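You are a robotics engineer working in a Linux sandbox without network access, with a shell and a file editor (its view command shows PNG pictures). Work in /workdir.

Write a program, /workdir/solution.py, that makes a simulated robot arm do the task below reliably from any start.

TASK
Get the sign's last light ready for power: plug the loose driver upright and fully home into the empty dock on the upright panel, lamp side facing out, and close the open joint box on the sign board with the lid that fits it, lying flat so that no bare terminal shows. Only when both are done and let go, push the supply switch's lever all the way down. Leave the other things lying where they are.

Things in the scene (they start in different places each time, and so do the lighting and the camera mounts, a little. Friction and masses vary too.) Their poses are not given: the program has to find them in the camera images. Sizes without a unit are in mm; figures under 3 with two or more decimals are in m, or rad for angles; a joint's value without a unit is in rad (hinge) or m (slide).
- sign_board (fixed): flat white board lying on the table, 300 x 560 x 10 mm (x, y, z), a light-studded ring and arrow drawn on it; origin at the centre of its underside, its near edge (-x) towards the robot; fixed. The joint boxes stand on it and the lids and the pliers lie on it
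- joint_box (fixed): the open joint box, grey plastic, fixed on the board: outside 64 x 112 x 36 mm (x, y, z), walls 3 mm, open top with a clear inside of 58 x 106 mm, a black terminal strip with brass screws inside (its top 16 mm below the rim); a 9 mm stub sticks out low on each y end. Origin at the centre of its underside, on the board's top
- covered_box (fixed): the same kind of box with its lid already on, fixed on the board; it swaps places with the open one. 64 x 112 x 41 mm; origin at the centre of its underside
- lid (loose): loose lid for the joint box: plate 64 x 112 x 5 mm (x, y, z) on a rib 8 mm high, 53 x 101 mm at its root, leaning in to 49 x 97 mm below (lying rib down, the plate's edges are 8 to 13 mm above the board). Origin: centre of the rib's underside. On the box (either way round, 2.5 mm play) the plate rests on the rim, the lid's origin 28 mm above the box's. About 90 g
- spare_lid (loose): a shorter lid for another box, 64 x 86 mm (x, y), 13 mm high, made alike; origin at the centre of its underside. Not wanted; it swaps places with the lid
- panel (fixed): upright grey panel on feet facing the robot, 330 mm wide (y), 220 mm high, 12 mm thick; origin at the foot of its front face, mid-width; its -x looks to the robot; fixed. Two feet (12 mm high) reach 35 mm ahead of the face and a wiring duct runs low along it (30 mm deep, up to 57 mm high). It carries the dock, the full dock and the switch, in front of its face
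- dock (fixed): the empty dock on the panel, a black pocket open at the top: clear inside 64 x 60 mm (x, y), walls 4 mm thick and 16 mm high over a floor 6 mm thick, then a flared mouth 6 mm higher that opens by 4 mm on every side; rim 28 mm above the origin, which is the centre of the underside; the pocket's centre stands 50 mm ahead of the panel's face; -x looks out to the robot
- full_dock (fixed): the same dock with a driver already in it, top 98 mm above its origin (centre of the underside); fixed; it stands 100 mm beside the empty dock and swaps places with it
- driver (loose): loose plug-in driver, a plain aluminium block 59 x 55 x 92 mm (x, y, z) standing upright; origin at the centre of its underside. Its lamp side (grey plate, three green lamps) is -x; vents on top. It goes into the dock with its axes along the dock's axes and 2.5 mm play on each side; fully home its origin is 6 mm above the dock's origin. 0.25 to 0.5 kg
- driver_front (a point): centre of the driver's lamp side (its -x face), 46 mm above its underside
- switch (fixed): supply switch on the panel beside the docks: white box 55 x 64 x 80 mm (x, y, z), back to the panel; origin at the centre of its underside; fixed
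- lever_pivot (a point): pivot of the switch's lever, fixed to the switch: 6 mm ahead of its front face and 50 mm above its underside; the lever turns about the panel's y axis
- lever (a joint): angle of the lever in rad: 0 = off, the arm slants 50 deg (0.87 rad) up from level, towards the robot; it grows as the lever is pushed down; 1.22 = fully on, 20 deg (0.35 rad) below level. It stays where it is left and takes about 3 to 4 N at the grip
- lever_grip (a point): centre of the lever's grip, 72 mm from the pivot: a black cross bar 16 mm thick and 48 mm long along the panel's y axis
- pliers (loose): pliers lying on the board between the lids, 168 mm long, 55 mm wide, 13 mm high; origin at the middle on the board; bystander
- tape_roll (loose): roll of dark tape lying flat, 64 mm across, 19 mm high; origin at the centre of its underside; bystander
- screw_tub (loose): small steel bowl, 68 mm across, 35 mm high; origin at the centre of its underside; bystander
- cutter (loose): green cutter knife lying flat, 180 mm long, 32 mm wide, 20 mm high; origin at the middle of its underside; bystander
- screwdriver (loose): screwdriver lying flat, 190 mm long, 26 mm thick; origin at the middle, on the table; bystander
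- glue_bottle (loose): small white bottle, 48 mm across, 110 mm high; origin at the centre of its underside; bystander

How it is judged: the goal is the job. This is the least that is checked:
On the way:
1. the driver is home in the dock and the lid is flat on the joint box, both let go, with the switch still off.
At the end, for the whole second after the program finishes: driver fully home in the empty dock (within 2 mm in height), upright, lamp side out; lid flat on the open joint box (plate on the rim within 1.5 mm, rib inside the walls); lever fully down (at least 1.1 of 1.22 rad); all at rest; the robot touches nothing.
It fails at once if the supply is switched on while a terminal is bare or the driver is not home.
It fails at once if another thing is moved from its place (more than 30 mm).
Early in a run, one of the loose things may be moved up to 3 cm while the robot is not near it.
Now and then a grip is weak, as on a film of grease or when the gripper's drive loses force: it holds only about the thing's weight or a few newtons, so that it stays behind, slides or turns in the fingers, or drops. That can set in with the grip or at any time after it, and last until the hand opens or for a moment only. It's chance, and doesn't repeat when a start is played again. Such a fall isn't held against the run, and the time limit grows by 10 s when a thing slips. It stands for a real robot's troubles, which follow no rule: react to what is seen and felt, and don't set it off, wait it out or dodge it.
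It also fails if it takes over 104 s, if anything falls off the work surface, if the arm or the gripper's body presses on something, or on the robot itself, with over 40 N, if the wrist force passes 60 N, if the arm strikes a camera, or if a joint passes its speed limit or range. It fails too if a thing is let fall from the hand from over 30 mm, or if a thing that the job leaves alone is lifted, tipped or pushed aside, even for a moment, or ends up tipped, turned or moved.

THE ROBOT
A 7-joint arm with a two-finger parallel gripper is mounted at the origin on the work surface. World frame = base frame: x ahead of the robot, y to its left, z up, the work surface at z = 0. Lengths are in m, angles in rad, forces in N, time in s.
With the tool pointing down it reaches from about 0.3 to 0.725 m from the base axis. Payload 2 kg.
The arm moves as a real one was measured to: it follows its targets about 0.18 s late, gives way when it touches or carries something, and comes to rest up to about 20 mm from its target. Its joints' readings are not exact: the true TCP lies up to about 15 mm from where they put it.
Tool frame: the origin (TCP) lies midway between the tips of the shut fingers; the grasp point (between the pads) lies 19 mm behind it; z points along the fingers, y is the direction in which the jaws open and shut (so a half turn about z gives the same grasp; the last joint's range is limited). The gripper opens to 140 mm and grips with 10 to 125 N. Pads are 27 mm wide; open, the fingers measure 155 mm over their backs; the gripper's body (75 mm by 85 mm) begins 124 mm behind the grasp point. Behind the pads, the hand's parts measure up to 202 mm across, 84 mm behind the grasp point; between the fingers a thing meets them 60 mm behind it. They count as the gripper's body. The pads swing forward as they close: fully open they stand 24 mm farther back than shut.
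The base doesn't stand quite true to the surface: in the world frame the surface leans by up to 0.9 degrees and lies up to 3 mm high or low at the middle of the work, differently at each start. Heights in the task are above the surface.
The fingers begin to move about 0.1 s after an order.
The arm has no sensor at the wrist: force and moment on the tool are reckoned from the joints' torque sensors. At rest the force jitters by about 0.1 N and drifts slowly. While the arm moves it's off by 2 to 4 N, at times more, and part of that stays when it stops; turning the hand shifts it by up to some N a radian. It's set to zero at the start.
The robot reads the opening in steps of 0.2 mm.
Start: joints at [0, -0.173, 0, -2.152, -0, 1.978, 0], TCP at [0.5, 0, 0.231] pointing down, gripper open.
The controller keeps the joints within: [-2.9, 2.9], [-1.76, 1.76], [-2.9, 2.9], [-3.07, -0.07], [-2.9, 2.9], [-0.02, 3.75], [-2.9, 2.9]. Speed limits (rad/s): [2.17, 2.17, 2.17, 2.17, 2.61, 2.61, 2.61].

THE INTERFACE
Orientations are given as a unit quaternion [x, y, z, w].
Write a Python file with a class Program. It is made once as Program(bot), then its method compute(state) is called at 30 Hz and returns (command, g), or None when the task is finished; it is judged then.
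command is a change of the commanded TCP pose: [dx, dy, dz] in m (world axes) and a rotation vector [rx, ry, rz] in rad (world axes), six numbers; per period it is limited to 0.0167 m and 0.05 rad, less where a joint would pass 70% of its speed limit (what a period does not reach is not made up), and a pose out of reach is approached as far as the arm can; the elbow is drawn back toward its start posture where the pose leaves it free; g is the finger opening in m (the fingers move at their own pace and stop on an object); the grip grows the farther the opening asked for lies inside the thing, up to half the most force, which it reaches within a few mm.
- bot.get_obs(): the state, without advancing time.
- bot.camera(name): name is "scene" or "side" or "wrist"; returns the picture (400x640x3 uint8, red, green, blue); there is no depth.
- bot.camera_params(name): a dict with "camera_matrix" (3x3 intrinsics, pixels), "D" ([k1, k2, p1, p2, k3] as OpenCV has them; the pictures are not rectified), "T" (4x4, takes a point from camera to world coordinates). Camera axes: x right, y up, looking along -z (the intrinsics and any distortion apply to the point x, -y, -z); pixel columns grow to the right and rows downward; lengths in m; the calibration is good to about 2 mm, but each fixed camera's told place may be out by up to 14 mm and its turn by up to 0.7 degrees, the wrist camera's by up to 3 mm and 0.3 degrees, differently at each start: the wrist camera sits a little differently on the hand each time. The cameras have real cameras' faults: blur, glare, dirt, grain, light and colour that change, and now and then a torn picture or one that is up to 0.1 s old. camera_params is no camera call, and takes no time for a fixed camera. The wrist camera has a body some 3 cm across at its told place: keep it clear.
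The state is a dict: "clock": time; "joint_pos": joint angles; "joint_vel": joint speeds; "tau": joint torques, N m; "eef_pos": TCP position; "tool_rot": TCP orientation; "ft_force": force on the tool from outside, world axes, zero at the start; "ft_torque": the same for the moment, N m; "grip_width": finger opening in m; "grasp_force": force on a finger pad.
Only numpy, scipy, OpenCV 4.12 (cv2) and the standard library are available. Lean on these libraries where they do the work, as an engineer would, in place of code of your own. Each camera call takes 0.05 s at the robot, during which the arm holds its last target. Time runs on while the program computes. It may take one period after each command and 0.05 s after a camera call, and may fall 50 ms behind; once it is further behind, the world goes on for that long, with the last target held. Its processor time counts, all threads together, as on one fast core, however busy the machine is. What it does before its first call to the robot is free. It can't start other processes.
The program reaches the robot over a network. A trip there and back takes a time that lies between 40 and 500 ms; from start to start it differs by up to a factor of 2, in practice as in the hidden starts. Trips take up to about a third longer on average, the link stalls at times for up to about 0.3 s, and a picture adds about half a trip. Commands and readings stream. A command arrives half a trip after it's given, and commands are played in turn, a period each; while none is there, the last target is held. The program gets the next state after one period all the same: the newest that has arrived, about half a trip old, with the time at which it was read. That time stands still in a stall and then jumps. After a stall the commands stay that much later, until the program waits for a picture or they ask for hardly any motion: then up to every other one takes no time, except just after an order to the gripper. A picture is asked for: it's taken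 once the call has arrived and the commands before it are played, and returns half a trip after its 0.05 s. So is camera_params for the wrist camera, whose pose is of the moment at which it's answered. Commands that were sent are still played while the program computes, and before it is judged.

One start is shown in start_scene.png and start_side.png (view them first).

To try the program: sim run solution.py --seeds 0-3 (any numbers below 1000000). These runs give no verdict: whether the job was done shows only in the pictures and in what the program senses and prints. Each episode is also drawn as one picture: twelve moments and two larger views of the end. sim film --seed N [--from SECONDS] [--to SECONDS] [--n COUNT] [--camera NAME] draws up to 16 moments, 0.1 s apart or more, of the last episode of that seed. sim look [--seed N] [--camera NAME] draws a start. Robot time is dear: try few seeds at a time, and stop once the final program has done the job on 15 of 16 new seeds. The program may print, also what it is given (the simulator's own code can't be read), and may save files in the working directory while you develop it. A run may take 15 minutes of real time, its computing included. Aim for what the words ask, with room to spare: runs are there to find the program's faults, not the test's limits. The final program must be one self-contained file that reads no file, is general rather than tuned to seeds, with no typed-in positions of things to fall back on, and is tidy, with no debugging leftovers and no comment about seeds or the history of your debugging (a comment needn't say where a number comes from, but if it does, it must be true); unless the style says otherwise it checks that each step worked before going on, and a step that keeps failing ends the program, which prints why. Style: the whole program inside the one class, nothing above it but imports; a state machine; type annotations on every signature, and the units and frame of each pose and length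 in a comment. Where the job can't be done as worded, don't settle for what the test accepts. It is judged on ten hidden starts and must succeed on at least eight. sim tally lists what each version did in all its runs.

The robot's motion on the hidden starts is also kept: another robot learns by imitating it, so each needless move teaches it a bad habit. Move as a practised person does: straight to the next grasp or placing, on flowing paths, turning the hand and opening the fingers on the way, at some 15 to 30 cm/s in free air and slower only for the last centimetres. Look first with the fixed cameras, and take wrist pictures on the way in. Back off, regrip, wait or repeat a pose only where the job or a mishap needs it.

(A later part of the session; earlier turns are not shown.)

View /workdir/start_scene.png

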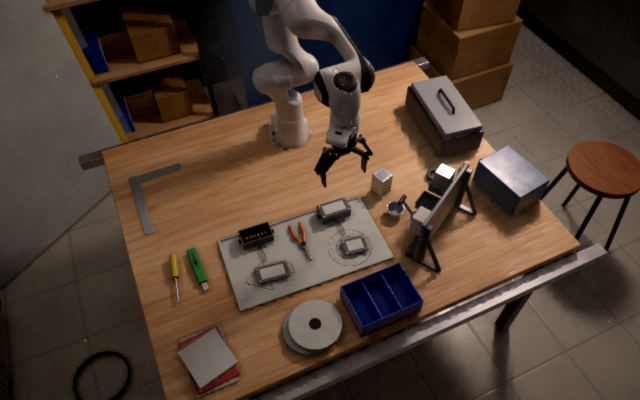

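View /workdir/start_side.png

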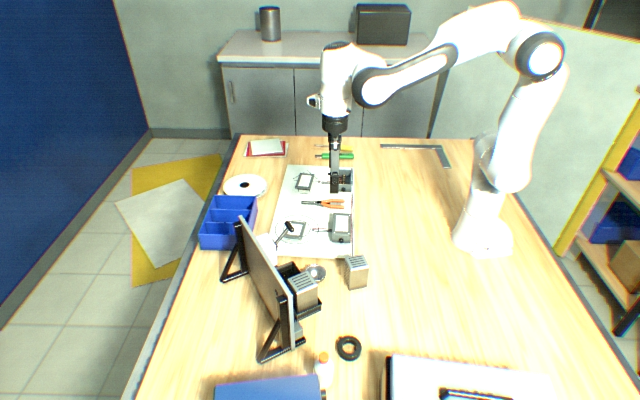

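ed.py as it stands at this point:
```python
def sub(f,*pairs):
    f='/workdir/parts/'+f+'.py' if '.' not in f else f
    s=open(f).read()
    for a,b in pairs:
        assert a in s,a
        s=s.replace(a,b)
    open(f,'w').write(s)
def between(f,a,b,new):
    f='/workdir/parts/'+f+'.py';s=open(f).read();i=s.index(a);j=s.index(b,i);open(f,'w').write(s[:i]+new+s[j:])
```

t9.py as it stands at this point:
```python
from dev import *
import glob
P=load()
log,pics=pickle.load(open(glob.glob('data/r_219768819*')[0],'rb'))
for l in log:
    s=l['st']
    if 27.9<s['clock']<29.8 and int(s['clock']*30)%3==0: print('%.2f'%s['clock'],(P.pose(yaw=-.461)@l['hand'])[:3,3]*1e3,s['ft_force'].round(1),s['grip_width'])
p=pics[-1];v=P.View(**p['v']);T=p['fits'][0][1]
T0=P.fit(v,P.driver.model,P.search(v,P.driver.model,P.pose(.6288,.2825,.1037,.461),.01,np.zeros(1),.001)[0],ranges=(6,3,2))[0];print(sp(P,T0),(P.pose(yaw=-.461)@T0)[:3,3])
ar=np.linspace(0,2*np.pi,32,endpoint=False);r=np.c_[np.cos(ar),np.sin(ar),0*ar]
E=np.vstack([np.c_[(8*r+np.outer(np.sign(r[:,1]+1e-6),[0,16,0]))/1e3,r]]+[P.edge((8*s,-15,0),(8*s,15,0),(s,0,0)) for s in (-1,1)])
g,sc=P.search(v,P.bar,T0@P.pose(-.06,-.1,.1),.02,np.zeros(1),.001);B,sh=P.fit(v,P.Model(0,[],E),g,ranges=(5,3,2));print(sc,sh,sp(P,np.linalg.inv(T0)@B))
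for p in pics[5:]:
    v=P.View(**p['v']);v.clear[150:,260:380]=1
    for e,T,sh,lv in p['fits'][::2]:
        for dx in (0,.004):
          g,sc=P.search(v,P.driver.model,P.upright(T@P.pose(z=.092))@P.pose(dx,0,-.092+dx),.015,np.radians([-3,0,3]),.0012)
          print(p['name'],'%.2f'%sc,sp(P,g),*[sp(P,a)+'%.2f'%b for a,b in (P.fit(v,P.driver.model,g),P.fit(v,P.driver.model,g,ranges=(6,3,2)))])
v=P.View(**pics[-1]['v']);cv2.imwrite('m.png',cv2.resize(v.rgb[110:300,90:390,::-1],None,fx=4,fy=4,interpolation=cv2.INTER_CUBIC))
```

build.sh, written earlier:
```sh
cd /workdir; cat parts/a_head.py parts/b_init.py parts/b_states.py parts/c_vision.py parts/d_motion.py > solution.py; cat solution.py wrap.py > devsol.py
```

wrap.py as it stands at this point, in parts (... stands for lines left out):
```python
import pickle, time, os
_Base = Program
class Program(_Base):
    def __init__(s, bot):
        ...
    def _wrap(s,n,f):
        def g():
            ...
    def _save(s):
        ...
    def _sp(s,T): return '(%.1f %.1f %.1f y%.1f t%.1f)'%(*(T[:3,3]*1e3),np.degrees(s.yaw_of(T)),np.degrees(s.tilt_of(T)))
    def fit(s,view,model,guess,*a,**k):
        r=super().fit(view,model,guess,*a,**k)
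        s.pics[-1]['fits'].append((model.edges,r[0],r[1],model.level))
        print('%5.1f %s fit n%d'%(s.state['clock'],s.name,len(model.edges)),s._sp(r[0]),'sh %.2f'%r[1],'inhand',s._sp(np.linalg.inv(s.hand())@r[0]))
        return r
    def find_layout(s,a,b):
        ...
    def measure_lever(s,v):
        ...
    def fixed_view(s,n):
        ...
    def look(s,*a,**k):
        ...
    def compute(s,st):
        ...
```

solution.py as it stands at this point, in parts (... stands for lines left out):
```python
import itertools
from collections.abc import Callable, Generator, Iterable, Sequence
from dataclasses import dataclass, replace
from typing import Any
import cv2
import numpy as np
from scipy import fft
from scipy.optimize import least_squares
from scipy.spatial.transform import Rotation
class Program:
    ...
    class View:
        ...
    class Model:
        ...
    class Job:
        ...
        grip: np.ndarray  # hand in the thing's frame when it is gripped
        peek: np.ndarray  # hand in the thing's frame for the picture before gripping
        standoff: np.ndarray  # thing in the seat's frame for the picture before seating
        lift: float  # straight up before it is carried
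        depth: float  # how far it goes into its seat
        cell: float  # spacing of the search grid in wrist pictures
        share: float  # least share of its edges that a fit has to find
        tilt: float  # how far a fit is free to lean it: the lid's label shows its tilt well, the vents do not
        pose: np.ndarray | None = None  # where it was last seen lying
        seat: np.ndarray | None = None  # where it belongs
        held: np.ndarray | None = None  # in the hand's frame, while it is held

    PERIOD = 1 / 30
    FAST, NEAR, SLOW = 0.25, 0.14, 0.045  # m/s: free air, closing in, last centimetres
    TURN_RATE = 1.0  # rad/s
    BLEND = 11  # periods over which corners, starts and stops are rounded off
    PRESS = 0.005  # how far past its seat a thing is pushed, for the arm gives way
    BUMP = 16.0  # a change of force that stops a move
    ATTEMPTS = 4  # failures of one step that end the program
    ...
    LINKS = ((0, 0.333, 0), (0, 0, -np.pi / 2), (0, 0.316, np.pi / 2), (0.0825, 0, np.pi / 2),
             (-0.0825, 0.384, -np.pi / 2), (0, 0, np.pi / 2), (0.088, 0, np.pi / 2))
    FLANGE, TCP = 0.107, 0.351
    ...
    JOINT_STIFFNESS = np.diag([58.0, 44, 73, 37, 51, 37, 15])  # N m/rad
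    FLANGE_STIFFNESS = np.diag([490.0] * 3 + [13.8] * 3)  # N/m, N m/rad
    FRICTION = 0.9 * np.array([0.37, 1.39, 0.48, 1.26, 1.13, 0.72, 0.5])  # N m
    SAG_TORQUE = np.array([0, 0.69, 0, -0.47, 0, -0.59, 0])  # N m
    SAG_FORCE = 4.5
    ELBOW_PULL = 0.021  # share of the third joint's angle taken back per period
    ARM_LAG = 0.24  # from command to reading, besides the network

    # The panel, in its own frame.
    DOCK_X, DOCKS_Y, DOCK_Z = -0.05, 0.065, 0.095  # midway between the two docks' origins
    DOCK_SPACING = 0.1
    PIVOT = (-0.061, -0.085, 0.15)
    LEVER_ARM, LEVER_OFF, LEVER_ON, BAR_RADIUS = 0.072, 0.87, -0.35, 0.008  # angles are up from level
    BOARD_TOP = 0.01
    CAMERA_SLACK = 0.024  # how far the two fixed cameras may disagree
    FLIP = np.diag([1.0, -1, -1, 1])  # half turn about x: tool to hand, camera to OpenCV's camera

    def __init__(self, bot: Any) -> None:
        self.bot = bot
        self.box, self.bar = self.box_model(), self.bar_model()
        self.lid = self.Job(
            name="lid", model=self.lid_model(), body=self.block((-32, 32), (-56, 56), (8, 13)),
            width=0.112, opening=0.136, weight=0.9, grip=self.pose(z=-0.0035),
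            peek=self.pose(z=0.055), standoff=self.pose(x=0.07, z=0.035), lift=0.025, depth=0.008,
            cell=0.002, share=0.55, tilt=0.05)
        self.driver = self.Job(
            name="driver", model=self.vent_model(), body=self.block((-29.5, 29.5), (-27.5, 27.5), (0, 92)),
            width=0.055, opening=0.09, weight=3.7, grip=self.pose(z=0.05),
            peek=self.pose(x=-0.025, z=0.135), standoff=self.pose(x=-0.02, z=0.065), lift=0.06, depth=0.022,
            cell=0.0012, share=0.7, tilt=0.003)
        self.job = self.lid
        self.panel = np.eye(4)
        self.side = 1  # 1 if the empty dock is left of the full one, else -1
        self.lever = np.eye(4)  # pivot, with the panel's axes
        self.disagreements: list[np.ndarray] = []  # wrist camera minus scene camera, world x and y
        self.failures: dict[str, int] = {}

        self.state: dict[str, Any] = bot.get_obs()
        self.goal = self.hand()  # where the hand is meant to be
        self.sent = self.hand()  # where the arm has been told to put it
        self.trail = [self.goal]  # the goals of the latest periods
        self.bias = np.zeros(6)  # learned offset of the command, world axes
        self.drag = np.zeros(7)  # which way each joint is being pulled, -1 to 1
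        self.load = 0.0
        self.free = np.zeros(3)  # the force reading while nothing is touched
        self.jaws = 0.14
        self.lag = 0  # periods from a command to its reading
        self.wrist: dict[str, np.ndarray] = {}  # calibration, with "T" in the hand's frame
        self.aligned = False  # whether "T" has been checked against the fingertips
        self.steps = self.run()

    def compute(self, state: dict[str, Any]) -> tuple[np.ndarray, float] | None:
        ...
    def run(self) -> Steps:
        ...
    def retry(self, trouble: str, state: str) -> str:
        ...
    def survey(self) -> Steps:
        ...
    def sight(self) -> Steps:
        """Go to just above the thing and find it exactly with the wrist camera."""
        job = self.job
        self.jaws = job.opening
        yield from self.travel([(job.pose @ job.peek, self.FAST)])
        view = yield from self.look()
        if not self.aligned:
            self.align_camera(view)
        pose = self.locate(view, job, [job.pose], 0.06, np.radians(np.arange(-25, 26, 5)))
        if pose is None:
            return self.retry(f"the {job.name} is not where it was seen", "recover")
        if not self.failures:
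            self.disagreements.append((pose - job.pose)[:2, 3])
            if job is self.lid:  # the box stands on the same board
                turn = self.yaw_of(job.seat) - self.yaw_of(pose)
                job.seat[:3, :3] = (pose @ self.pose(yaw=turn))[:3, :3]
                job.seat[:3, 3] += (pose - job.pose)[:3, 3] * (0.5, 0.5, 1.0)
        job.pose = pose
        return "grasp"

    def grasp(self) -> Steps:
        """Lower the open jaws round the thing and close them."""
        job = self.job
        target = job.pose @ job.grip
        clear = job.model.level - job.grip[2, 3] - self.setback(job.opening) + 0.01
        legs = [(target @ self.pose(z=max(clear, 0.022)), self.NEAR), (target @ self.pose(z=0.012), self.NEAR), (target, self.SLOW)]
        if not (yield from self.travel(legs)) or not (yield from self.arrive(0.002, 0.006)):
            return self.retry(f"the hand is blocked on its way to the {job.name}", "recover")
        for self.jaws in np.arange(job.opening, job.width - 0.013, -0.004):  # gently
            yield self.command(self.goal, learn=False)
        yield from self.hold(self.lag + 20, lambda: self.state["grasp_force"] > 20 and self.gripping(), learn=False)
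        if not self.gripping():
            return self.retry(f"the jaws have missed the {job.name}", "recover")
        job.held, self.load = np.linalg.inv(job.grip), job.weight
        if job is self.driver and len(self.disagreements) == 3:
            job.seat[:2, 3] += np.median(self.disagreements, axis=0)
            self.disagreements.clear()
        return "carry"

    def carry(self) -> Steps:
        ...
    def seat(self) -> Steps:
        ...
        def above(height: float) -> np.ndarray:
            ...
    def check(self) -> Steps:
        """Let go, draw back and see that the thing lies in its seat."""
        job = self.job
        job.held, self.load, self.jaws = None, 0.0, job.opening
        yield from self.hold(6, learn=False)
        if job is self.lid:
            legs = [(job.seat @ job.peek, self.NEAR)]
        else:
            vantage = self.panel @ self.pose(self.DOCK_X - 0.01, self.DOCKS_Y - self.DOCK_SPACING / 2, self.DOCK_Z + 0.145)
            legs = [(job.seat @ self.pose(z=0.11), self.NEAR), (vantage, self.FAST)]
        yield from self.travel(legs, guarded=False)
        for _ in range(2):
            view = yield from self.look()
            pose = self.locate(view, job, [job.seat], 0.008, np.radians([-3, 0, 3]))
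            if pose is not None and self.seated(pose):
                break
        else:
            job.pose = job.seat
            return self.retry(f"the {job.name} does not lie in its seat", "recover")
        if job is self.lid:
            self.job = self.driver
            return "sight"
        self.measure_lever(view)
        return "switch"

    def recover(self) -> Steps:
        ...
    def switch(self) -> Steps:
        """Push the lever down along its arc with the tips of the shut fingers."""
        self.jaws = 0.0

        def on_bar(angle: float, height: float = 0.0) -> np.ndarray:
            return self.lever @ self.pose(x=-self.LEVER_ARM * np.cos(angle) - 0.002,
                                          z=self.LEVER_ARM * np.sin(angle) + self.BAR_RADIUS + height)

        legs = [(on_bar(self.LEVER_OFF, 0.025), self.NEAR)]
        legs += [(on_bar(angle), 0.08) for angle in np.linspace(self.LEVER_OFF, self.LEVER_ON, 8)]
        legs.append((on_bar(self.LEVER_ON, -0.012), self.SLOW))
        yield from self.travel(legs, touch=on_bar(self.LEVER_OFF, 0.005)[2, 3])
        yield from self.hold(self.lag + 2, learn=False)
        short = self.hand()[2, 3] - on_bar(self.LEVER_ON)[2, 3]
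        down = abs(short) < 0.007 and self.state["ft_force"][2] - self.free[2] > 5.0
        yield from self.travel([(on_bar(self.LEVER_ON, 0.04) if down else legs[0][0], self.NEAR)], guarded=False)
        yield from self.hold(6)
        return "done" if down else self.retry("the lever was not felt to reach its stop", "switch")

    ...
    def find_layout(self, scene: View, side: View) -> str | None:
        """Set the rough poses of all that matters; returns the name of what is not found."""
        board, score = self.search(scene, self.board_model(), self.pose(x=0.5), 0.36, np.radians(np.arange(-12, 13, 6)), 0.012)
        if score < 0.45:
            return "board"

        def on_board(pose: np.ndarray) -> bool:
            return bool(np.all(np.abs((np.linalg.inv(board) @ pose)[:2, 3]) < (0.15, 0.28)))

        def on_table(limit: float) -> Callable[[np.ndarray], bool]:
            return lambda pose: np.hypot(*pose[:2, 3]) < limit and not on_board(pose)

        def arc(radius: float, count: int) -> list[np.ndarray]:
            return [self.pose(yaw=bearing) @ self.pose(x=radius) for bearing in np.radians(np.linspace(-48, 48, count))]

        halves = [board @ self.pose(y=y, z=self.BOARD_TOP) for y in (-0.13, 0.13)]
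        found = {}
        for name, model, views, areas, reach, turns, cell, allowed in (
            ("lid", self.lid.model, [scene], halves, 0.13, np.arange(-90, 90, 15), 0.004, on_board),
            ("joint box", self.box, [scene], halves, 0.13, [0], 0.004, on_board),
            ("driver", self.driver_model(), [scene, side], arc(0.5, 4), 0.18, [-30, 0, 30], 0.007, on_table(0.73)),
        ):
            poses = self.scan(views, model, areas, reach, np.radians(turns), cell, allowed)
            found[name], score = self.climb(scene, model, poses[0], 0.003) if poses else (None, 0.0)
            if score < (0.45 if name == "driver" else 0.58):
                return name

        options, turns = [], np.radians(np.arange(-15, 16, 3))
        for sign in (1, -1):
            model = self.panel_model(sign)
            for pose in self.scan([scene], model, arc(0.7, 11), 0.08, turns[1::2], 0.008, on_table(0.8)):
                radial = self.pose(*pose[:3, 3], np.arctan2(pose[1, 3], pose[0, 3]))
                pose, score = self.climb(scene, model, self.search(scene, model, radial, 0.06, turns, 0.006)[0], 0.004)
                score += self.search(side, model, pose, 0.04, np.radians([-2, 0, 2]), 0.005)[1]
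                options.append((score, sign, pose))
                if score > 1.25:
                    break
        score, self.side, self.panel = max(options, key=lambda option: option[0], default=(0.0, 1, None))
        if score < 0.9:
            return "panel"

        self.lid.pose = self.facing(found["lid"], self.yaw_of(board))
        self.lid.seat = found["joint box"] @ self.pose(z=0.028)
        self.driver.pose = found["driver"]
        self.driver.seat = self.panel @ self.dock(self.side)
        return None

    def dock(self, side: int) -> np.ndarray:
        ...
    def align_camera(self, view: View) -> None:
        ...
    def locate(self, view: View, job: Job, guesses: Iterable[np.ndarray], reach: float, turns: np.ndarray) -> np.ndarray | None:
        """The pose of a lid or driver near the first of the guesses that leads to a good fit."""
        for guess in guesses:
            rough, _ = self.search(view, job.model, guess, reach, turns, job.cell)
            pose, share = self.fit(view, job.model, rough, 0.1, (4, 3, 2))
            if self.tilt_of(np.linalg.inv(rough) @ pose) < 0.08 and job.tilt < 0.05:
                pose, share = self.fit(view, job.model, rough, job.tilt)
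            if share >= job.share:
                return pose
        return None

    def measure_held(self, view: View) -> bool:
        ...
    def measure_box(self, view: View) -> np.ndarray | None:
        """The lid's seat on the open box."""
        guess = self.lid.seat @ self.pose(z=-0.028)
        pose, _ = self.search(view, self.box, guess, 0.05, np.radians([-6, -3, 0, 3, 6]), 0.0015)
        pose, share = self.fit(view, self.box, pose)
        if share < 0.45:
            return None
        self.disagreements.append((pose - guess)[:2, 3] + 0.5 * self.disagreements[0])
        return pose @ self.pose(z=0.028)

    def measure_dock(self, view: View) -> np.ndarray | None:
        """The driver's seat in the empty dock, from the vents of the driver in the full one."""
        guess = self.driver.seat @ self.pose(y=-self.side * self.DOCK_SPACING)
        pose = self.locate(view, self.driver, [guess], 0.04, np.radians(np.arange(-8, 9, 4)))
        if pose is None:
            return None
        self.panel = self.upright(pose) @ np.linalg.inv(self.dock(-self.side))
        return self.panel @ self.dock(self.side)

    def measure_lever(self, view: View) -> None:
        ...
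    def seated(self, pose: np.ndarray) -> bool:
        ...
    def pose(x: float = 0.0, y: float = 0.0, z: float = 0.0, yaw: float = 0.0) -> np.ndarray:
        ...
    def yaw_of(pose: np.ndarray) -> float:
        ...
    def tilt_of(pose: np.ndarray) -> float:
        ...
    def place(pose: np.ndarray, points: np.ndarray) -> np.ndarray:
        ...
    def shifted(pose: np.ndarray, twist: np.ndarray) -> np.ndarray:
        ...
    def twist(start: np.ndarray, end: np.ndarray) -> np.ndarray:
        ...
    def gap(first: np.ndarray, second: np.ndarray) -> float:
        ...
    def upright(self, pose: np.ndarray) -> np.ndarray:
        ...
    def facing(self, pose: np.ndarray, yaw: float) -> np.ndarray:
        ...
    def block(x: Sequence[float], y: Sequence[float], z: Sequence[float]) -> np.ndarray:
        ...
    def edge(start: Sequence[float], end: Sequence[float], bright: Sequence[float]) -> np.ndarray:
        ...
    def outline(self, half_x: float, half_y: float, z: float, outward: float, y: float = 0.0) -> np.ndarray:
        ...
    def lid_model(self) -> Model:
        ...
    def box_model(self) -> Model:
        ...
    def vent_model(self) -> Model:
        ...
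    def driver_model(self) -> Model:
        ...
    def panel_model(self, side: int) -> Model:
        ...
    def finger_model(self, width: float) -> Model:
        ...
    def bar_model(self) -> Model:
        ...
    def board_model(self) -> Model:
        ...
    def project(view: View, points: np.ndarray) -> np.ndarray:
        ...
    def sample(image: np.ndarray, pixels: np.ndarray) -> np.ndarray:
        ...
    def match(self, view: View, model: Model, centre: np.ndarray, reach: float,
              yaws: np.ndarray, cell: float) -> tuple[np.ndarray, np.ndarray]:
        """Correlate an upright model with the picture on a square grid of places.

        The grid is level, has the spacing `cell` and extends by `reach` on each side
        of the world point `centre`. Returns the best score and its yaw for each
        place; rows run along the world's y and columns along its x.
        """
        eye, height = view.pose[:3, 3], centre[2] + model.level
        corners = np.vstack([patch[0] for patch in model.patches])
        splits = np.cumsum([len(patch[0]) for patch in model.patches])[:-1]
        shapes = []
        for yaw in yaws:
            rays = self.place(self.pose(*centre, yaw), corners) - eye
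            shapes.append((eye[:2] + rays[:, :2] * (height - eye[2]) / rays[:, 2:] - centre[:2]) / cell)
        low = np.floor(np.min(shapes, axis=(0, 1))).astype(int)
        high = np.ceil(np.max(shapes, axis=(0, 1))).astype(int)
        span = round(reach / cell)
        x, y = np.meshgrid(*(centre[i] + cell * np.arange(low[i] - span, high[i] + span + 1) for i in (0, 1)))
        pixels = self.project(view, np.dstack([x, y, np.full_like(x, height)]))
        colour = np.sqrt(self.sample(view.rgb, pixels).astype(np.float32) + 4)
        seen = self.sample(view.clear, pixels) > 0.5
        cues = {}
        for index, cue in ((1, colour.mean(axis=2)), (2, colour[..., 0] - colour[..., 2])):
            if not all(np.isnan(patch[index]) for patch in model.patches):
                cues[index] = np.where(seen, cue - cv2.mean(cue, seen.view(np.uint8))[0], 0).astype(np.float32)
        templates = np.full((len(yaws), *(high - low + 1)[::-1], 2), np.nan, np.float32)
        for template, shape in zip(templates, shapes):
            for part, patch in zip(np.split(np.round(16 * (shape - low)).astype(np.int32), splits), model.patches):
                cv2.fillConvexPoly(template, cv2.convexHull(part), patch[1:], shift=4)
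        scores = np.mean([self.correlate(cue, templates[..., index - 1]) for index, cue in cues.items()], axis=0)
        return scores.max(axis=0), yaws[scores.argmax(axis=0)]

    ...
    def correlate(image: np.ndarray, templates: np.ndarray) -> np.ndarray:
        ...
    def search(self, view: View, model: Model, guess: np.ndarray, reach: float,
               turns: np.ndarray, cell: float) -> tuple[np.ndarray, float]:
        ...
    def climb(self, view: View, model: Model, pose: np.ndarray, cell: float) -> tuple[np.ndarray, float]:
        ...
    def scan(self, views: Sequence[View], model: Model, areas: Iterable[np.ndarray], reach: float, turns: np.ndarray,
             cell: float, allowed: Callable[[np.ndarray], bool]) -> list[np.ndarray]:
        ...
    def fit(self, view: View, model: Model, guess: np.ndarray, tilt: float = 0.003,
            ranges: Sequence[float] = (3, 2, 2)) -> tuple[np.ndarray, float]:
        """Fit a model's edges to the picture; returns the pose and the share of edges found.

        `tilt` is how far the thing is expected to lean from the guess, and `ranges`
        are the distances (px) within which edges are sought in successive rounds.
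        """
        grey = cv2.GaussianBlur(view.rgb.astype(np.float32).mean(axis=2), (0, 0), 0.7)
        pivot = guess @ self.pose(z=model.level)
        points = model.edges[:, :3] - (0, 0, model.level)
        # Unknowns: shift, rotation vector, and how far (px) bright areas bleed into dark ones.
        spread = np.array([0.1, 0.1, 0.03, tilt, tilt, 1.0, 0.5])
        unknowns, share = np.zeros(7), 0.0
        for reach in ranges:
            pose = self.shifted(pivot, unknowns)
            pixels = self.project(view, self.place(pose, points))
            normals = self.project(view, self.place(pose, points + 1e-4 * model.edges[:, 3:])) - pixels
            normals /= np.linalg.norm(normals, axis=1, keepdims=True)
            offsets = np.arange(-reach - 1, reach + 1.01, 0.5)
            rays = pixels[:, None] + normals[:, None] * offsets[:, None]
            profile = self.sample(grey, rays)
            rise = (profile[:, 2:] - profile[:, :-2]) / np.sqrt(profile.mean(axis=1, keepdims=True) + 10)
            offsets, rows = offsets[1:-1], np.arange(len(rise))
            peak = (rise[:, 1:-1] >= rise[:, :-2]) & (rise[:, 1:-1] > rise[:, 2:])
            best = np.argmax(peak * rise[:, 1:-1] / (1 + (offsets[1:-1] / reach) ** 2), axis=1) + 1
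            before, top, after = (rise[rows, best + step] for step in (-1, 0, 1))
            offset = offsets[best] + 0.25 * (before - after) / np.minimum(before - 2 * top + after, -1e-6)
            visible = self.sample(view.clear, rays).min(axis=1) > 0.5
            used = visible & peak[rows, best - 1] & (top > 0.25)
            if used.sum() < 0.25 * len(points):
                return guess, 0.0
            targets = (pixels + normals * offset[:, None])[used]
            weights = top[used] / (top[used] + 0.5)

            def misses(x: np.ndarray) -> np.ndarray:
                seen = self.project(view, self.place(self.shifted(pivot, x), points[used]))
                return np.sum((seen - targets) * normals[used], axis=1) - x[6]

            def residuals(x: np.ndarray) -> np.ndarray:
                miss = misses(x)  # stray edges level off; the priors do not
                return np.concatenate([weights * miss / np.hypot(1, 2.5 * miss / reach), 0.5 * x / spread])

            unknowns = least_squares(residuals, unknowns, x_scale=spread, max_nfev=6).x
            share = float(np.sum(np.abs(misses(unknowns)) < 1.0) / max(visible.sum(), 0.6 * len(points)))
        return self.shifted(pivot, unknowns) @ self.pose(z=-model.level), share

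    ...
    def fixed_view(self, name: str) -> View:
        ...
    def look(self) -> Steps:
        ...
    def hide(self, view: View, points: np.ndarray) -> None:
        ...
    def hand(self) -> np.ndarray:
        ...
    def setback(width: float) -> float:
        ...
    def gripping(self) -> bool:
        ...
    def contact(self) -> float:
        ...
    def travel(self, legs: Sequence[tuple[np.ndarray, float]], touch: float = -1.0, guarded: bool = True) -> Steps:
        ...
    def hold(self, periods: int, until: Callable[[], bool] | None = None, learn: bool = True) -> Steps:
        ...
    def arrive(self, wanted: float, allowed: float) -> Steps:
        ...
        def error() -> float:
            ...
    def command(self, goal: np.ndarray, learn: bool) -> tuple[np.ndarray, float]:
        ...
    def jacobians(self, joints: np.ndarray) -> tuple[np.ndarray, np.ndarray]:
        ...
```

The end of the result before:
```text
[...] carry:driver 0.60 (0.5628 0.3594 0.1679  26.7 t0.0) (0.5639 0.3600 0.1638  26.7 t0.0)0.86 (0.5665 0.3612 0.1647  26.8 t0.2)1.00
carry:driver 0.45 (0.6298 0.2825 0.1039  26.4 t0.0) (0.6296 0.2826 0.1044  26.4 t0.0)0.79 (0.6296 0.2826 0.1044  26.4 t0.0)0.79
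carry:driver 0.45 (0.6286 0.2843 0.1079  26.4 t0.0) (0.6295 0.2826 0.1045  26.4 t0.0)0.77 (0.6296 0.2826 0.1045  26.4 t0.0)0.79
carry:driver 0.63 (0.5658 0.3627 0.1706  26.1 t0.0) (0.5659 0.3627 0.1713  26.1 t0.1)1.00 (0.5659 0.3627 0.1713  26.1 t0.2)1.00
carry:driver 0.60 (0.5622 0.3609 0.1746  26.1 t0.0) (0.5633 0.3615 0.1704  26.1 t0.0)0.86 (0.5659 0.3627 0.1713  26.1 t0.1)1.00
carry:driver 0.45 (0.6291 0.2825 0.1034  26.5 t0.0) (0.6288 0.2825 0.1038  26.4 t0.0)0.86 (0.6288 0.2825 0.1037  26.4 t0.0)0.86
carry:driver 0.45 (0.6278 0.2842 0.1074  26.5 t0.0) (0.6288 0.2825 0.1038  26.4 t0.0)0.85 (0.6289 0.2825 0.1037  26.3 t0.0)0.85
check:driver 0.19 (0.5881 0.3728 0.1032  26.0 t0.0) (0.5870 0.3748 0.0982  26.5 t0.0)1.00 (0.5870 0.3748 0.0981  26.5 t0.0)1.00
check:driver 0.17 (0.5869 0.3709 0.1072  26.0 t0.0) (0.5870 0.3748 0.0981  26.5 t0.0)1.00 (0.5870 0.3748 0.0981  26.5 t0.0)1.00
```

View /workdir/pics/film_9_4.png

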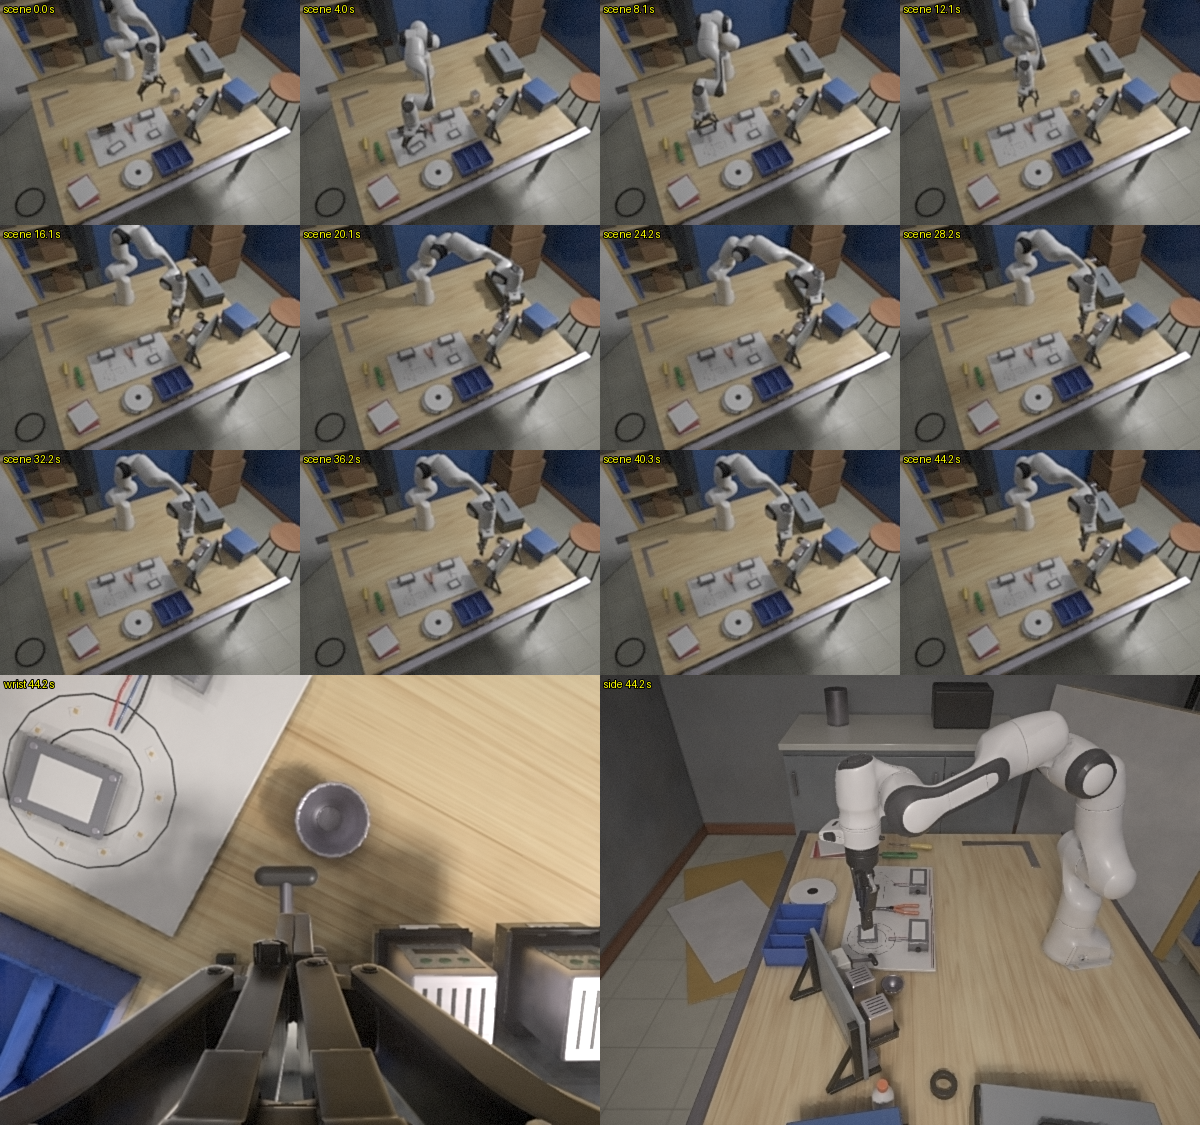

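```bash
cd /workdir; python3 - <<'E'
from ed import *
sub('c_vision',
('''        seen = self.sample(view.clear, pixels) > 0.5
''','''        seen = self.sample(view.clear, pixels)[..., None]
        if seen.min() < 0.5:  # what is hidden takes on the colour of its surroundings
            nearby = cv2.blur(np.dstack([colour * seen, seen]) + 1e-4 * np.append(colour.mean(axis=(0, 1)), np.float32(1)), (15, 15))
            colour = np.where(seen > 0.5, colour, nearby[..., :3] / nearby[..., 3:])
'''),
("np.where(seen, cue - cv2.mean(cue, seen.view(np.uint8))[0], 0).astype(np.float32)","cue - cue.mean()"),
("            share = float(np.sum(np.abs(misses(unknowns)) < 1.0) / max(visible.sum(), 0.6 * len(points)))\n",
'''        found = np.zeros(len(points), bool)
        found[used] = np.abs(misses(unknowns)) < 1.2
        lengthwise = np.abs(model.edges[:, 3]) < 0.7
        share = min(float(found[way].sum() / max(visible[way].sum(), 0.45 * way.sum())) for way in (lengthwise, ~lengthwise))
'''),
("unknowns, share = np.zeros(7), 0.0","unknowns = np.zeros(7)"),
("returns the pose and the share of edges found.\n","returns the pose and the share of edges found.\n\n        The share is the lesser of those of the edges along and across the model."),
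("        The share is the lesser of those of the edges along and across the model.\n","        The share is the lesser of those of the edges along and across the model.\n"),
("[0.1, 0.1, 0.03, tilt","[0.01, 0.01, 0.02, tilt"),("(3, 2, 2)","(6, 3, 2)"))
between('b_states',"        for guess in guesses:\n            rough","            if share >= job.share",'''        for guess in guesses:
            rough, _ = self.search(view, job.model, guess, reach, turns, job.cell)
            pose, share = self.fit(view, job.model, rough, 0.1)
            if job is self.driver and self.tilt_of(np.linalg.inv(rough) @ pose) < 0.1:
                top = self.pose(z=job.model.level)  # the vents do not show so small a lean reliably
                start = rough @ top
                start[:3, 3] = (pose @ top)[:3, 3]
                pose, share = self.fit(view, job.model, start @ np.linalg.inv(top), ranges=(3, 2))
''')
sub('b_init',(", tilt=0.05",""),(", tilt=0.003",""),("        tilt: float  # how far a fit is free to lean it: the lid's label shows its tilt well, the vents do not\n",""),
("(-0.061, -0.085, 0.15)","(-0.067, -0.085, 0.144)"),("share=0.55","share=0.5"),("share=0.7","share=0.6"),
("        self.disagreements: list[np.ndarray] = []  # wrist camera minus scene camera, world x and y\n","        self.rough_seat = np.eye(4)  # the lid's seat as the scene camera has it\n"))
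between('b_states',"        if not self.failures:","        job.pose = pose\n        return \"grasp\"",'''        if job is self.lid and not self.failures:
            # The box stands on the same board. Half the shift only: the lid may have been moved.
            job.seat = pose @ self.pose(yaw=self.yaw_of(job.seat) - self.yaw_of(pose))
            job.seat[:3, 3] = self.rough_seat[:3, 3] + (pose - job.pose)[:3, 3] * (0.5, 0.5, 1.0)
''')
between('b_states',"        if job is self.driver and len(self.dis",'        return "carry"','')
between('b_states',"        pose, share = self.fit(view, self.box","    def measure_dock",'''        pose, share = self.fit(view, self.box, pose, ranges=(3, 2, 2))
        return pose @ self.pose(z=0.028) if share >= 0.45 else None

''')
sub('b_states',("        self.lid.seat = found","        self.lid.seat = self.rough_seat = found"),
('''            self.job = self.driver
''','''            error = self.pose(*(job.seat - self.rough_seat)[:2, 3])  # of the scene camera
            self.driver.pose, self.driver.seat = error @ self.driver.pose, error @ self.driver.seat
            self.job = self.driver
'''),
("np.cos(angle) - 0.002,","np.cos(angle),"),("self.LEVER_ON, -0.012","self.LEVER_ON, -0.016"),
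('''        short = self.hand()[2, 3] - on_bar(self.LEVER_ON)[2, 3]
        down = abs(short) < 0.007 and self.state["ft_force"][2] - self.free[2] > 5.0
''','''        short = self.hand()[2, 3] - on_bar(self.LEVER_ON)[2, 3]
        down = abs(short) < 0.01 and self.state["ft_force"][2] - self.free[2] > 3.0
        if short <= -0.01:  # the stop lies lower still
            self.lever = self.pose(z=-0.006) @ self.lever
'''))
sub('wrap.py',("        print('%5.1f %s fit","        if not (len(model.edges)==140 and a and r[1]>.6): print('%5.1f %s fit"))
E
sh build.sh; python3 t9.py | tail -12; sim run devsol.py --seeds 0-3
```

```text
sight:driver 0.77 (0.4292 0.2299 0.0068   6.5 t0.0) (0.4290 0.2299 0.0077   6.5 t0.1)1.00 (0.4290 0.2299 0.0077   6.5 t0.1)1.00
sight:driver 0.73 (0.4284 0.2303 0.0108   6.5 t0.0) (0.4289 0.2299 0.0077   6.5 t0.1)1.00 (0.4289 0.2299 0.0077   6.5 t0.1)1.00
carry:driver 0.62 (0.5664 0.3612 0.1639  26.7 t0.0) (0.5665 0.3612 0.1647  26.8 t0.2)1.00 (0.5665 0.3612 0.1647  26.8 t0.2)1.00
carry:driver 0.60 (0.5628 0.3594 0.1679  26.7 t0.0) (0.5665 0.3612 0.1647  26.8 t0.2)1.00 (0.5665 0.3612 0.1647  26.8 t0.2)1.00
carry:driver 0.27 (0.6298 0.2837 0.1039  29.4 t0.0) (0.6296 0.2826 0.1044  26.4 t0.0)1.00 (0.6296 0.2826 0.1044  26.4 t0.0)1.00
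carry:driver 0.26 (0.6274 0.2843 0.1079  29.4 t0.0) (0.6296 0.2826 0.1045  26.4 t0.0)1.00 (0.6296 0.2826 0.1045  26.4 t0.0)1.00
carry:driver 0.62 (0.5658 0.3627 0.1706  26.1 t0.0) (0.5659 0.3627 0.1713  26.1 t0.2)1.00 (0.5659 0.3627 0.1713  26.1 t0.2)1.00
carry:driver 0.60 (0.5646 0.3621 0.1746  26.1 t0.0) (0.5659 0.3627 0.1713  26.1 t0.2)1.00 (0.5659 0.3627 0.1713  26.1 t0.2)1.00
carry:driver 0.30 (0.6291 0.2837 0.1034  29.5 t0.0) (0.6288 0.2825 0.1037  26.4 t0.0)1.00 (0.6288 0.2825 0.1037  26.4 t0.0)1.00
carry:driver 0.28 (0.6266 0.2842 0.1074  29.5 t0.0) (0.6289 0.2825 0.1037  26.3 t0.0)1.00 (0.6289 0.2825 0.1037  26.3 t0.0)1.00
check:driver 0.13 (0.5869 0.3728 0.1032  26.0 t0.0) (0.5870 0.3748 0.0981  26.5 t0.0)1.00 (0.5870 0.3748 0.0981  26.5 t0.0)1.00
check:driver 0.10 (0.5869 0.3709 0.1072  26.0 t0.0) (0.5870 0.3748 0.0982  26.5 t0.0)1.00 (0.5870 0.3748 0.0982  26.5 t0.0)1.00
seed 0: ran (10.52 s, 0.72 s of it while the program computed)
  peaks (forces smoothed over 0.04 s; joint_speed as a share of its limit): {'wrist_N': 6.59, 'joint_speed': 0.36}
  printed:
    LOG data/r_220017237.pkl
    lag 11 lid (567.0 -325.0 10.0 y9.0 t0.0) box (420.0 -318.0 38.0 y-2.0 t0.0) drv (394.6 245.6 0.0 y42.0 t0.0) dock (549.7 401.3 101.0 y29.2 t0.0) 1
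      3.2 sight:lid fit n62 (567.9 -325.7 69.1 y8.0 t0.3) sh 0.47 inhand (-1.7 -0.8 4.0 y-0.7 t0.0)
      3.2 sight:lid fit n148 (595.2 -342.2 15.7 y9.6 t1.0) sh 0.70 inhand (22.7 -21.0 -49.5 y0.9 t1.0)
       close Fz max 1.4 w 110.4 err [ 1.9 -0.4  1.3]
      7.3 carry:lid fit n148 (489.8 -329.4 78.4 y-1.3 t1.9) sh 0.33 inhand (-12.6 -0.9 2.7 y0.6 t2.7)
      7.3 carry:lid fit n148 (490.2 -326.8 67.0 y-4.9 t1.0) sh 0.00 inhand (-12.1 1.6 -8.7 y-3.0 t0.1)
      7.3 carry:lid fit n148 (490.0 -326.8 55.0 y-4.9 t1.0) sh 0.00 inhand (-12.1 1.6 -20.7 y-3.0 t0.1)
    7.3 s: the lid cannot be made out in the hand (1 of 4)
      7.8 carry:lid fit n148 (490.2 -329.0 78.2 y-1.3 t1.3) sh 0.33 inhand (-12.6 -0.9 2.4 y0.6 t2.2)
      7.8 carry:lid fit n148 (493.6 -325.2 60.8 y-0.8 t8.2) sh 0.15 inhand (-9.0 3.0 -14.9 y1.2 t8.8)
      7.8 carry:lid fit n148 (490.4 -326.5 55.1 y-4.9 t1.0) sh 0.00 inhand (-12.1 1.6 -20.7 y-3.0 t0.1)
    7.8 s: the lid cannot be made out in the hand (2 of 4)
      8.3 carry:lid fit n148 (489.6 -328.7 78.5 y-1.8 t3.7) sh 0.33 inhand (-13.5 -1.1 2.7 y0.1 t3.2)
      8.3 carry:lid fit n148 (493.8 -324.9 61.7 y-0.7 t7.9) sh 0.15 inhand (-9.1 2.8 -14.0 y1.2 t8.5)
      8.3 carry:lid fit n148 (490.8 -326.0 55.0 y-4.9 t1.0) sh 0.00 inhand (-12.1 1.6 -20.7 y-3.0 t0.1)
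    8.3 s: the lid cannot be made out in the hand (3 of 4)
      8.8 carry:lid fit n148 (490.6 -328.2 77.7 y-1.9 t4.2) sh 0.33 inhand (-12.9 -1.1 2.0 y-0.1 t4.0)
      8.8 carry:lid fit n148 (494.1 -324.5 62.2 y-0.7 t7.6) sh 0.15 inhand (-9.3 2.6 -13.5 y1.2 t8.3)
      8.8 carry:lid fit n148 (491.1 -325.5 55.0 y-4.8 t1.1) sh 0.00 inhand (-12.1 1.6 -20.7 y-3.0 t0.1)
    8.8 s: the lid cannot be made out in the hand (4 of 4)
    Gave up.
seed 1: ran (20.33 s, 0.48 s of it while the program computed)
  peaks (forces smoothed over 0.04 s; joint_speed as a share of its limit): {'wrist_N': 6.32, 'joint_speed': 0.35}
  printed:
    LOG data/r_220017231.pkl
    lag 10 lid (604.0 -30.0 10.0 y-9.0 t0.0) box (468.0 -330.0 38.0 y2.0 t0.0) drv (432.6 213.6 0.0 y20.0 t0.0) dock (589.4 375.2 101.0 y26.2 t0.0) 1
      2.4 sight:lid fit n62 (611.5 -31.2 56.4 y-8.2 t0.5) sh 0.50 inhand (4.2 -0.3 -7.7 y0.4 t0.0)
      2.4 sight:lid fit n148 (603.8 -39.2 18.4 y-11.4 t6.4) sh 0.54 inhand (-2.5 -9.1 -45.8 y-2.9 t6.0)
    5.0 s: the jaws have missed the lid (1 of 4)
       close Fz max 1.0 w 100.0 err [-0.6  1.5  0.2]
      6.8 sight:lid fit n62 (608.5 -35.4 69.5 y-12.1 t6.4) sh 0.50 inhand (3.6 0.5 -9.7 y-0.7 t0.1)
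      6.8 sight:lid fit n148 (600.5 -48.1 19.6 y-11.3 t9.6) sh 0.65 inhand (-3.2 -8.1 -60.6 y0.7 t12.9)
    10.0 s: the jaws have missed the lid (2 of 4)
       close Fz max 5.3 w 100.0 err [ 2.7 -0.2  3.5]
     11.8 sight:lid fit n62 (612.6 -48.4 63.5 y-11.0 t9.6) sh 0.50 inhand (4.5 -0.0 -8.6 y0.4 t0.1)
     11.8 sight:lid fit n148 (599.9 -48.8 25.8 y-11.1 t2.6) sh 0.65 inhand (-1.5 -3.1 -47.9 y0.3 t6.9)
    14.3 s: the jaws have missed the lid (3 of 4)
       close Fz max 2.6 w 100.0 err [ 0.1 -1.4 -2.4]
     16.1 sight:lid fit n62 (603.1 -50.1 71.8 y-10.7 t3.0) sh 0.50 inhand (4.4 -0.1 -8.4 y0.4 t0.0)
     16.1 sight:lid fit n148 (599.7 -47.7 23.9 y-11.1 t9.3) sh 0.59 inhand (3.1 1.3 -56.5 y-0.1 t6.4)
    18.9 s: the jaws have missed the lid (4 of 4)
       close Fz max -0.4 w 100.0 err [ 3.2 -0.5  0.9]
    Gave up.
seed 2: ran (34.18 s, 1.35 s of it while the program computed)
  peaks (forces smoothed over 0.04 s; joint_speed as a share of its limit): {'wrist_N': 15.2, 'joint_speed': 0.51}
  printed:
    LOG data/r_220016339.pkl
    lag 10 lid (596.0 -331.0 10.0 y15.0 t0.0) box (436.0 -314.0 38.0 y-2.0 t0.0) drv (428.6 259.6 0.0 y16.0 t0.0) dock (579.7 397.9 101.0 y24.6 t0.0) 1
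      3.1 sight:lid fit n62 (602.8 -332.5 66.7 y14.4 t0.8) sh 0.35 inhand (1.9 -0.8 2.0 y-0.2 t0.0)
      3.1 sight:lid fit n148 (604.0 -357.0 10.6 y13.0 t1.3) sh 0.72 inhand (-3.5 -24.2 -54.3 y-1.6 t1.7)
       close Fz max 11.9 w 108.6 err [ 1.5 -0.1  2.6]
      7.0 carry:lid fit n148 (509.3 -328.0 70.6 y-1.9 t0.7) sh 0.83 inhand (-0.7 -0.7 0.3 y0.0 t0.5)
      7.0 carry:lid fit n252 (439.4 -339.8 12.4 y-3.0 t1.1) sh 0.64 inhand (-69.1 -14.6 -59.3 y-1.1 t0.4)
       seat end err mm [-0.   1.2 -3.1] F [-3.6  1.  13.4]
     10.4 check:lid fit n148 (438.6 -339.7 38.6 y-3.8 t2.8) sh 0.64 inhand (-3.1 -1.3 -58.2 y-0.7 t2.2)
     13.8 sight:driver fit n62 (408.2 225.0 137.1 y14.3 t0.2) sh 0.26 inhand (0.1 -1.1 3.3 y-1.9 t0.0)
     13.8 sight:driver fit n140 (458.6 251.3 6.1 y13.1 t0.1) sh 0.80 inhand (55.6 9.9 -127.8 y-3.0 t0.2)
       close Fz max 3.5 w 54.1 err [-0.2  0.7 -1.5]
     18.2 carry:driver fit n140 (557.3 362.0 166.7 y23.8 t0.9) sh 0.20 inhand (-9.4 -0.1 -48.5 y-0.4 t0.8)
     18.2 carry:driver fit n140 (558.3 361.4 166.8 y23.8 t0.3) sh 0.30 inhand (-8.6 -1.0 -48.4 y-0.4 t0.0)
     18.2 carry:driver fit n140 (558.4 371.9 166.6 y23.8 t1.0) sh 0.24 inhand (-4.2 8.6 -48.6 y-0.4 t0.7)
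     18.2 carry:driver fit n140 (557.6 371.1 166.7 y23.8 t0.3) sh 0.24 inhand (-5.3 8.2 -48.5 y-0.4 t0.0)
     18.2 carry:driver fit n140 (554.3 370.7 166.6 y23.9 t1.0) sh 0.39 inhand (-8.4 9.1 -48.6 y-0.3 t0.9)
     18.2 carry:driver fit n140 (555.8 370.3 166.5 y23.8 t0.3) sh 0.63 inhand (-7.2 8.2 -48.7 y-0.4 t0.0)
     18.2 carry:driver fit n140 (637.2 280.3 105.5 y23.9 t0.0) sh 0.76 inhand (29.9 -107.6 -109.3 y-0.4 t0.3)
    20.5 s: the driver has caught on the rim (1 of 4)
       seat end err mm [ 0.5  1.  22.8] F [-3.3 -2.2 12.6]
     22.3 carry:driver fit n140 (571.9 358.7 173.5 y23.9 t1.4) sh 0.50 inhand (-8.8 -2.2 -48.3 y-0.3 t1.2)
     22.3 carry:driver fit n140 (572.8 360.4 173.3 y23.9 t0.2) sh 0.50 inhand (-7.3 -1.0 -48.5 y-0.3 t0.0)
     22.3 carry:driver fit n140 (568.5 368.1 173.1 y23.9 t0.8) sh 0.58 inhand (-8.0 7.8 -48.7 y-0.4 t0.6)
     22.3 carry:driver fit n140 (569.2 368.8 173.2 y23.9 t0.2) sh 0.58 inhand (-7.2 8.2 -48.7 y-0.4 t0.0)
     22.3 carry:driver fit n140 (568.9 368.3 173.1 y23.9 t0.5) sh 0.44 inhand (-7.6 7.8 -48.7 y-0.3 t0.4)
     22.3 carry:driver fit n140 (569.2 368.8 173.1 y23.9 t0.2) sh 0.58 inhand (-7.2 8.2 -48.7 y-0.4 t0.0)
    22.3 s: the driver cannot be made out in the hand (1 of 4)
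     22.8 carry:driver fit n140 (573.5 359.6 173.4 y23.9 t1.4) sh 0.35 inhand (-7.3 -2.3 -48.3 y-0.3 t1.3)
     22.8 carry:driver fit n140 (574.5 361.5 173.2 y23.9 t0.2) sh 0.30 inhand (-5.6 -1.0 -48.5 y-0.4 t0.0)
     22.8 carry:driver fit n140 (572.4 371.8 173.1 y23.8 t1.3) sh 0.35 inhand (-3.3 9.3 -48.6 y-0.5 t1.4)
     22.8 carry:driver fit n140 (570.9 369.9 173.1 y23.8 t0.2) sh 0.41 inhand (-5.4 8.2 -48.6 y-0.4 t0.0)
     22.8 carry:driver fit n140 (569.3 369.2 173.0 y23.9 t0.2) sh 0.63 inhand (-7.2 8.2 -48.7 y-0.4 t0.0)
     22.8 carry:driver fit n140 (636.8 281.0 105.2 y23.8 t0.0) sh 1.00 inhand (18.3 -100.0 -116.4 y-0.4 t0.2)
    25.0 s: the driver has caught on the rim (2 of 4)
       seat end err mm [-0.8  0.7 23. ] F [-3.2 -2.2 15.4]
     26.7 carry:driver fit n140 (571.0 359.3 172.8 y23.9 t1.5) sh 0.55 inhand (-9.4 -2.2 -48.3 y-0.3 t1.4)
     26.7 carry:driver fit n140 (572.4 361.2 172.6 y23.9 t0.2) sh 0.55 inhand (-7.4 -1.0 -48.5 y-0.3 t0.0)
     26.7 carry:driver fit n140 (568.8 369.7 172.4 y23.8 t0.2) sh 0.63 inhand (-7.2 8.2 -48.7 y-0.4 t0.0)
     26.7 carry:driver fit n140 (636.8 280.5 104.4 y23.8 t0.0) sh 1.00 inhand (18.4 -101.1 -116.5 y-0.4 t0.2)
    28.9 s: the driver has caught on the rim (3 of 4)
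       seat end err mm [-0.8  0.1 23.8] F [-2.8 -2.7 15. ]
     30.5 carry:driver fit n140 (571.8 359.0 171.6 y23.9 t1.4) sh 0.55 inhand (-9.1 -2.4 -48.3 y-0.3 t1.4)
     30.5 carry:driver fit n140 (572.8 361.0 171.4 y23.9 t0.1) sh 0.55 inhand (-7.3 -1.0 -48.5 y-0.3 t0.0)
     30.5 carry:driver fit n140 (572.7 371.9 171.3 y23.8 t1.5) sh 0.35 inhand (-3.0 9.0 -48.6 y-0.4 t1.5)
     30.5 carry:driver fit n140 (570.8 370.1 171.2 y23.8 t0.1) sh 0.41 inhand (-5.4 8.2 -48.6 y-0.4 t0.0)
     30.5 carry:driver fit n140 (569.2 369.4 171.1 y23.9 t0.1) sh 0.63 inhand (-7.2 8.2 -48.7 y-0.4 t0.0)
     30.5 carry:driver fit n140 (636.6 280.8 104.5 y23.7 t0.0) sh 1.00 inhand (18.0 -100.4 -115.3 y-0.5 t0.1)
    32.8 s: the driver has caught on the rim (4 of 4)
       seat end err mm [-0.6  0.1 23.7] F [-5.3 -1.4 14.5]
    Gave up.
seed 3: ran (22.2 s, 0.68 s of it while the program computed)
  peaks (forces smoothed over 0.04 s; joint_speed as a share of its limit): {'wrist_N': 8.16, 'joint_speed': 0.5}
  printed:
    LOG data/r_220015784.pkl
    lag 11 lid (604.0 -39.0 10.0 y-2.0 t0.0) box (456.0 -350.0 38.0 y2.0 t0.0) drv (436.6 266.6 0.0 y30.0 t0.0) dock (586.7 366.7 101.0 y25.3 t0.0) 1
      2.6 sight:lid fit n62 (606.9 -41.1 65.2 y-1.9 t0.5) sh 0.50 inhand (-0.8 -1.6 1.6 y0.3 t0.0)
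      2.6 sight:lid fit n148 (606.2 -36.6 12.9 y-7.7 t1.5) sh 0.69 inhand (-2.0 3.3 -50.7 y-5.5 t1.0)
       close Fz max 9.8 w 108.6 err [0.1 1.  1.9]
      7.6 carry:lid fit n148 (525.0 -348.8 76.1 y1.6 t0.4) sh 0.86 inhand (0.0 -1.3 2.4 y0.2 t1.6)
      7.6 carry:lid fit n252 (448.9 -352.6 13.2 y-0.1 t1.6) sh 0.70 inhand (-77.1 -1.5 -59.4 y-1.5 t0.3)
       seat end err mm [-0.3  2.5 -1.8] F [-2.   0.8  5.7]
     11.2 check:lid fit n148 (447.2 -351.4 37.6 y-0.4 t2.5) sh 0.61 inhand (-3.6 -0.8 -64.0 y-0.2 t0.8)
     14.7 sight:driver fit n62 (407.4 250.0 138.4 y30.5 t0.2) sh 0.35 inhand (-0.2 -1.6 4.6 y0.2 t0.0)
     14.7 sight:driver fit n140 (454.7 269.9 3.6 y29.8 t0.1) sh 0.70 inhand (50.3 -8.7 -130.4 y-0.4 t0.2)
       close Fz max 3.7 w 54.1 err [-0.3  0.9 -0.9]
     19.1 carry:driver fit n140 (561.2 355.8 164.8 y25.5 t0.3) sh 0.70 inhand (-0.9 -1.5 -48.7 y-0.2 t0.1)
     19.1 carry:driver fit n140 (639.8 304.4 101.0 y33.3 t0.0) sh 0.00 inhand (47.5 -82.3 -112.2 y7.6 t0.3)
     19.1 carry:driver fit n140 (639.8 304.4 101.0 y33.3 t0.0) sh 0.00 inhand (47.5 -82.3 -112.2 y7.6 t0.3)
    19.1 s: the driver's seat cannot be made out (1 of 4)
     19.7 carry:driver fit n140 (561.5 355.7 165.5 y25.5 t0.3) sh 0.70 inhand (-0.8 -1.5 -48.7 y-0.2 t0.2)
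     19.7 carry:driver fit n140 (639.8 303.2 101.0 y33.3 t0.0) sh 0.00 inhand (46.9 -83.1 -112.9 y7.6 t0.3)
     19.7 carry:driver fit n140 (639.8 303.2 101.0 y33.3 t0.0) sh 0.00 inhand (46.9 -83.1 -112.9 y7.6 t0.3)
    19.7 s: the driver's seat cannot be made out (2 of 4)
     20.2 carry:driver fit n140 (562.0 355.1 165.5 y25.5 t0.4) sh 0.70 inhand (-0.6 -1.6 -48.6 y-0.2 t0.2)
     20.2 carry:driver fit n140 (639.8 303.2 101.0 y33.3 t0.0) sh 0.00 inhand (46.8 -82.2 -113.0 y7.7 t0.2)
     20.2 carry:driver fit n140 (639.8 303.2 101.0 y33.3 t0.0) sh 0.00 inhand (46.8 -82.2 -113.0 y7.7 t0.2)
    20.2 s: the driver's seat cannot be made out (3 of 4)
     20.7 carry:driver fit n140 (562.2 355.1 165.5 y25.4 t0.5) sh 0.75 inhand (-0.5 -1.6 -48.5 y-0.2 t0.3)
     20.7 carry:driver fit n140 (639.8 303.2 101.0 y33.3 t0.0) sh 0.00 inhand (46.9 -82.0 -113.0 y7.7 t0.1)
     20.7 carry:driver fit n140 (639.8 303.2 101.0 y33.3 t0.0) sh 0.00 inhand (46.9 -82.0 -113.0 y7.7 t0.1)
    20.7 s: the driver's seat cannot be made out (4 of 4)
    Gave up.
seed 0 drawn, picture: /workdir/pics/film_13_0.png
seed 1 drawn, picture: /workdir/pics/film_13_1.png
seed 2 drawn, picture: /workdir/pics/film_13_2.png
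seed 3 drawn, picture: /workdir/pics/film_13_3.png
4 run
```

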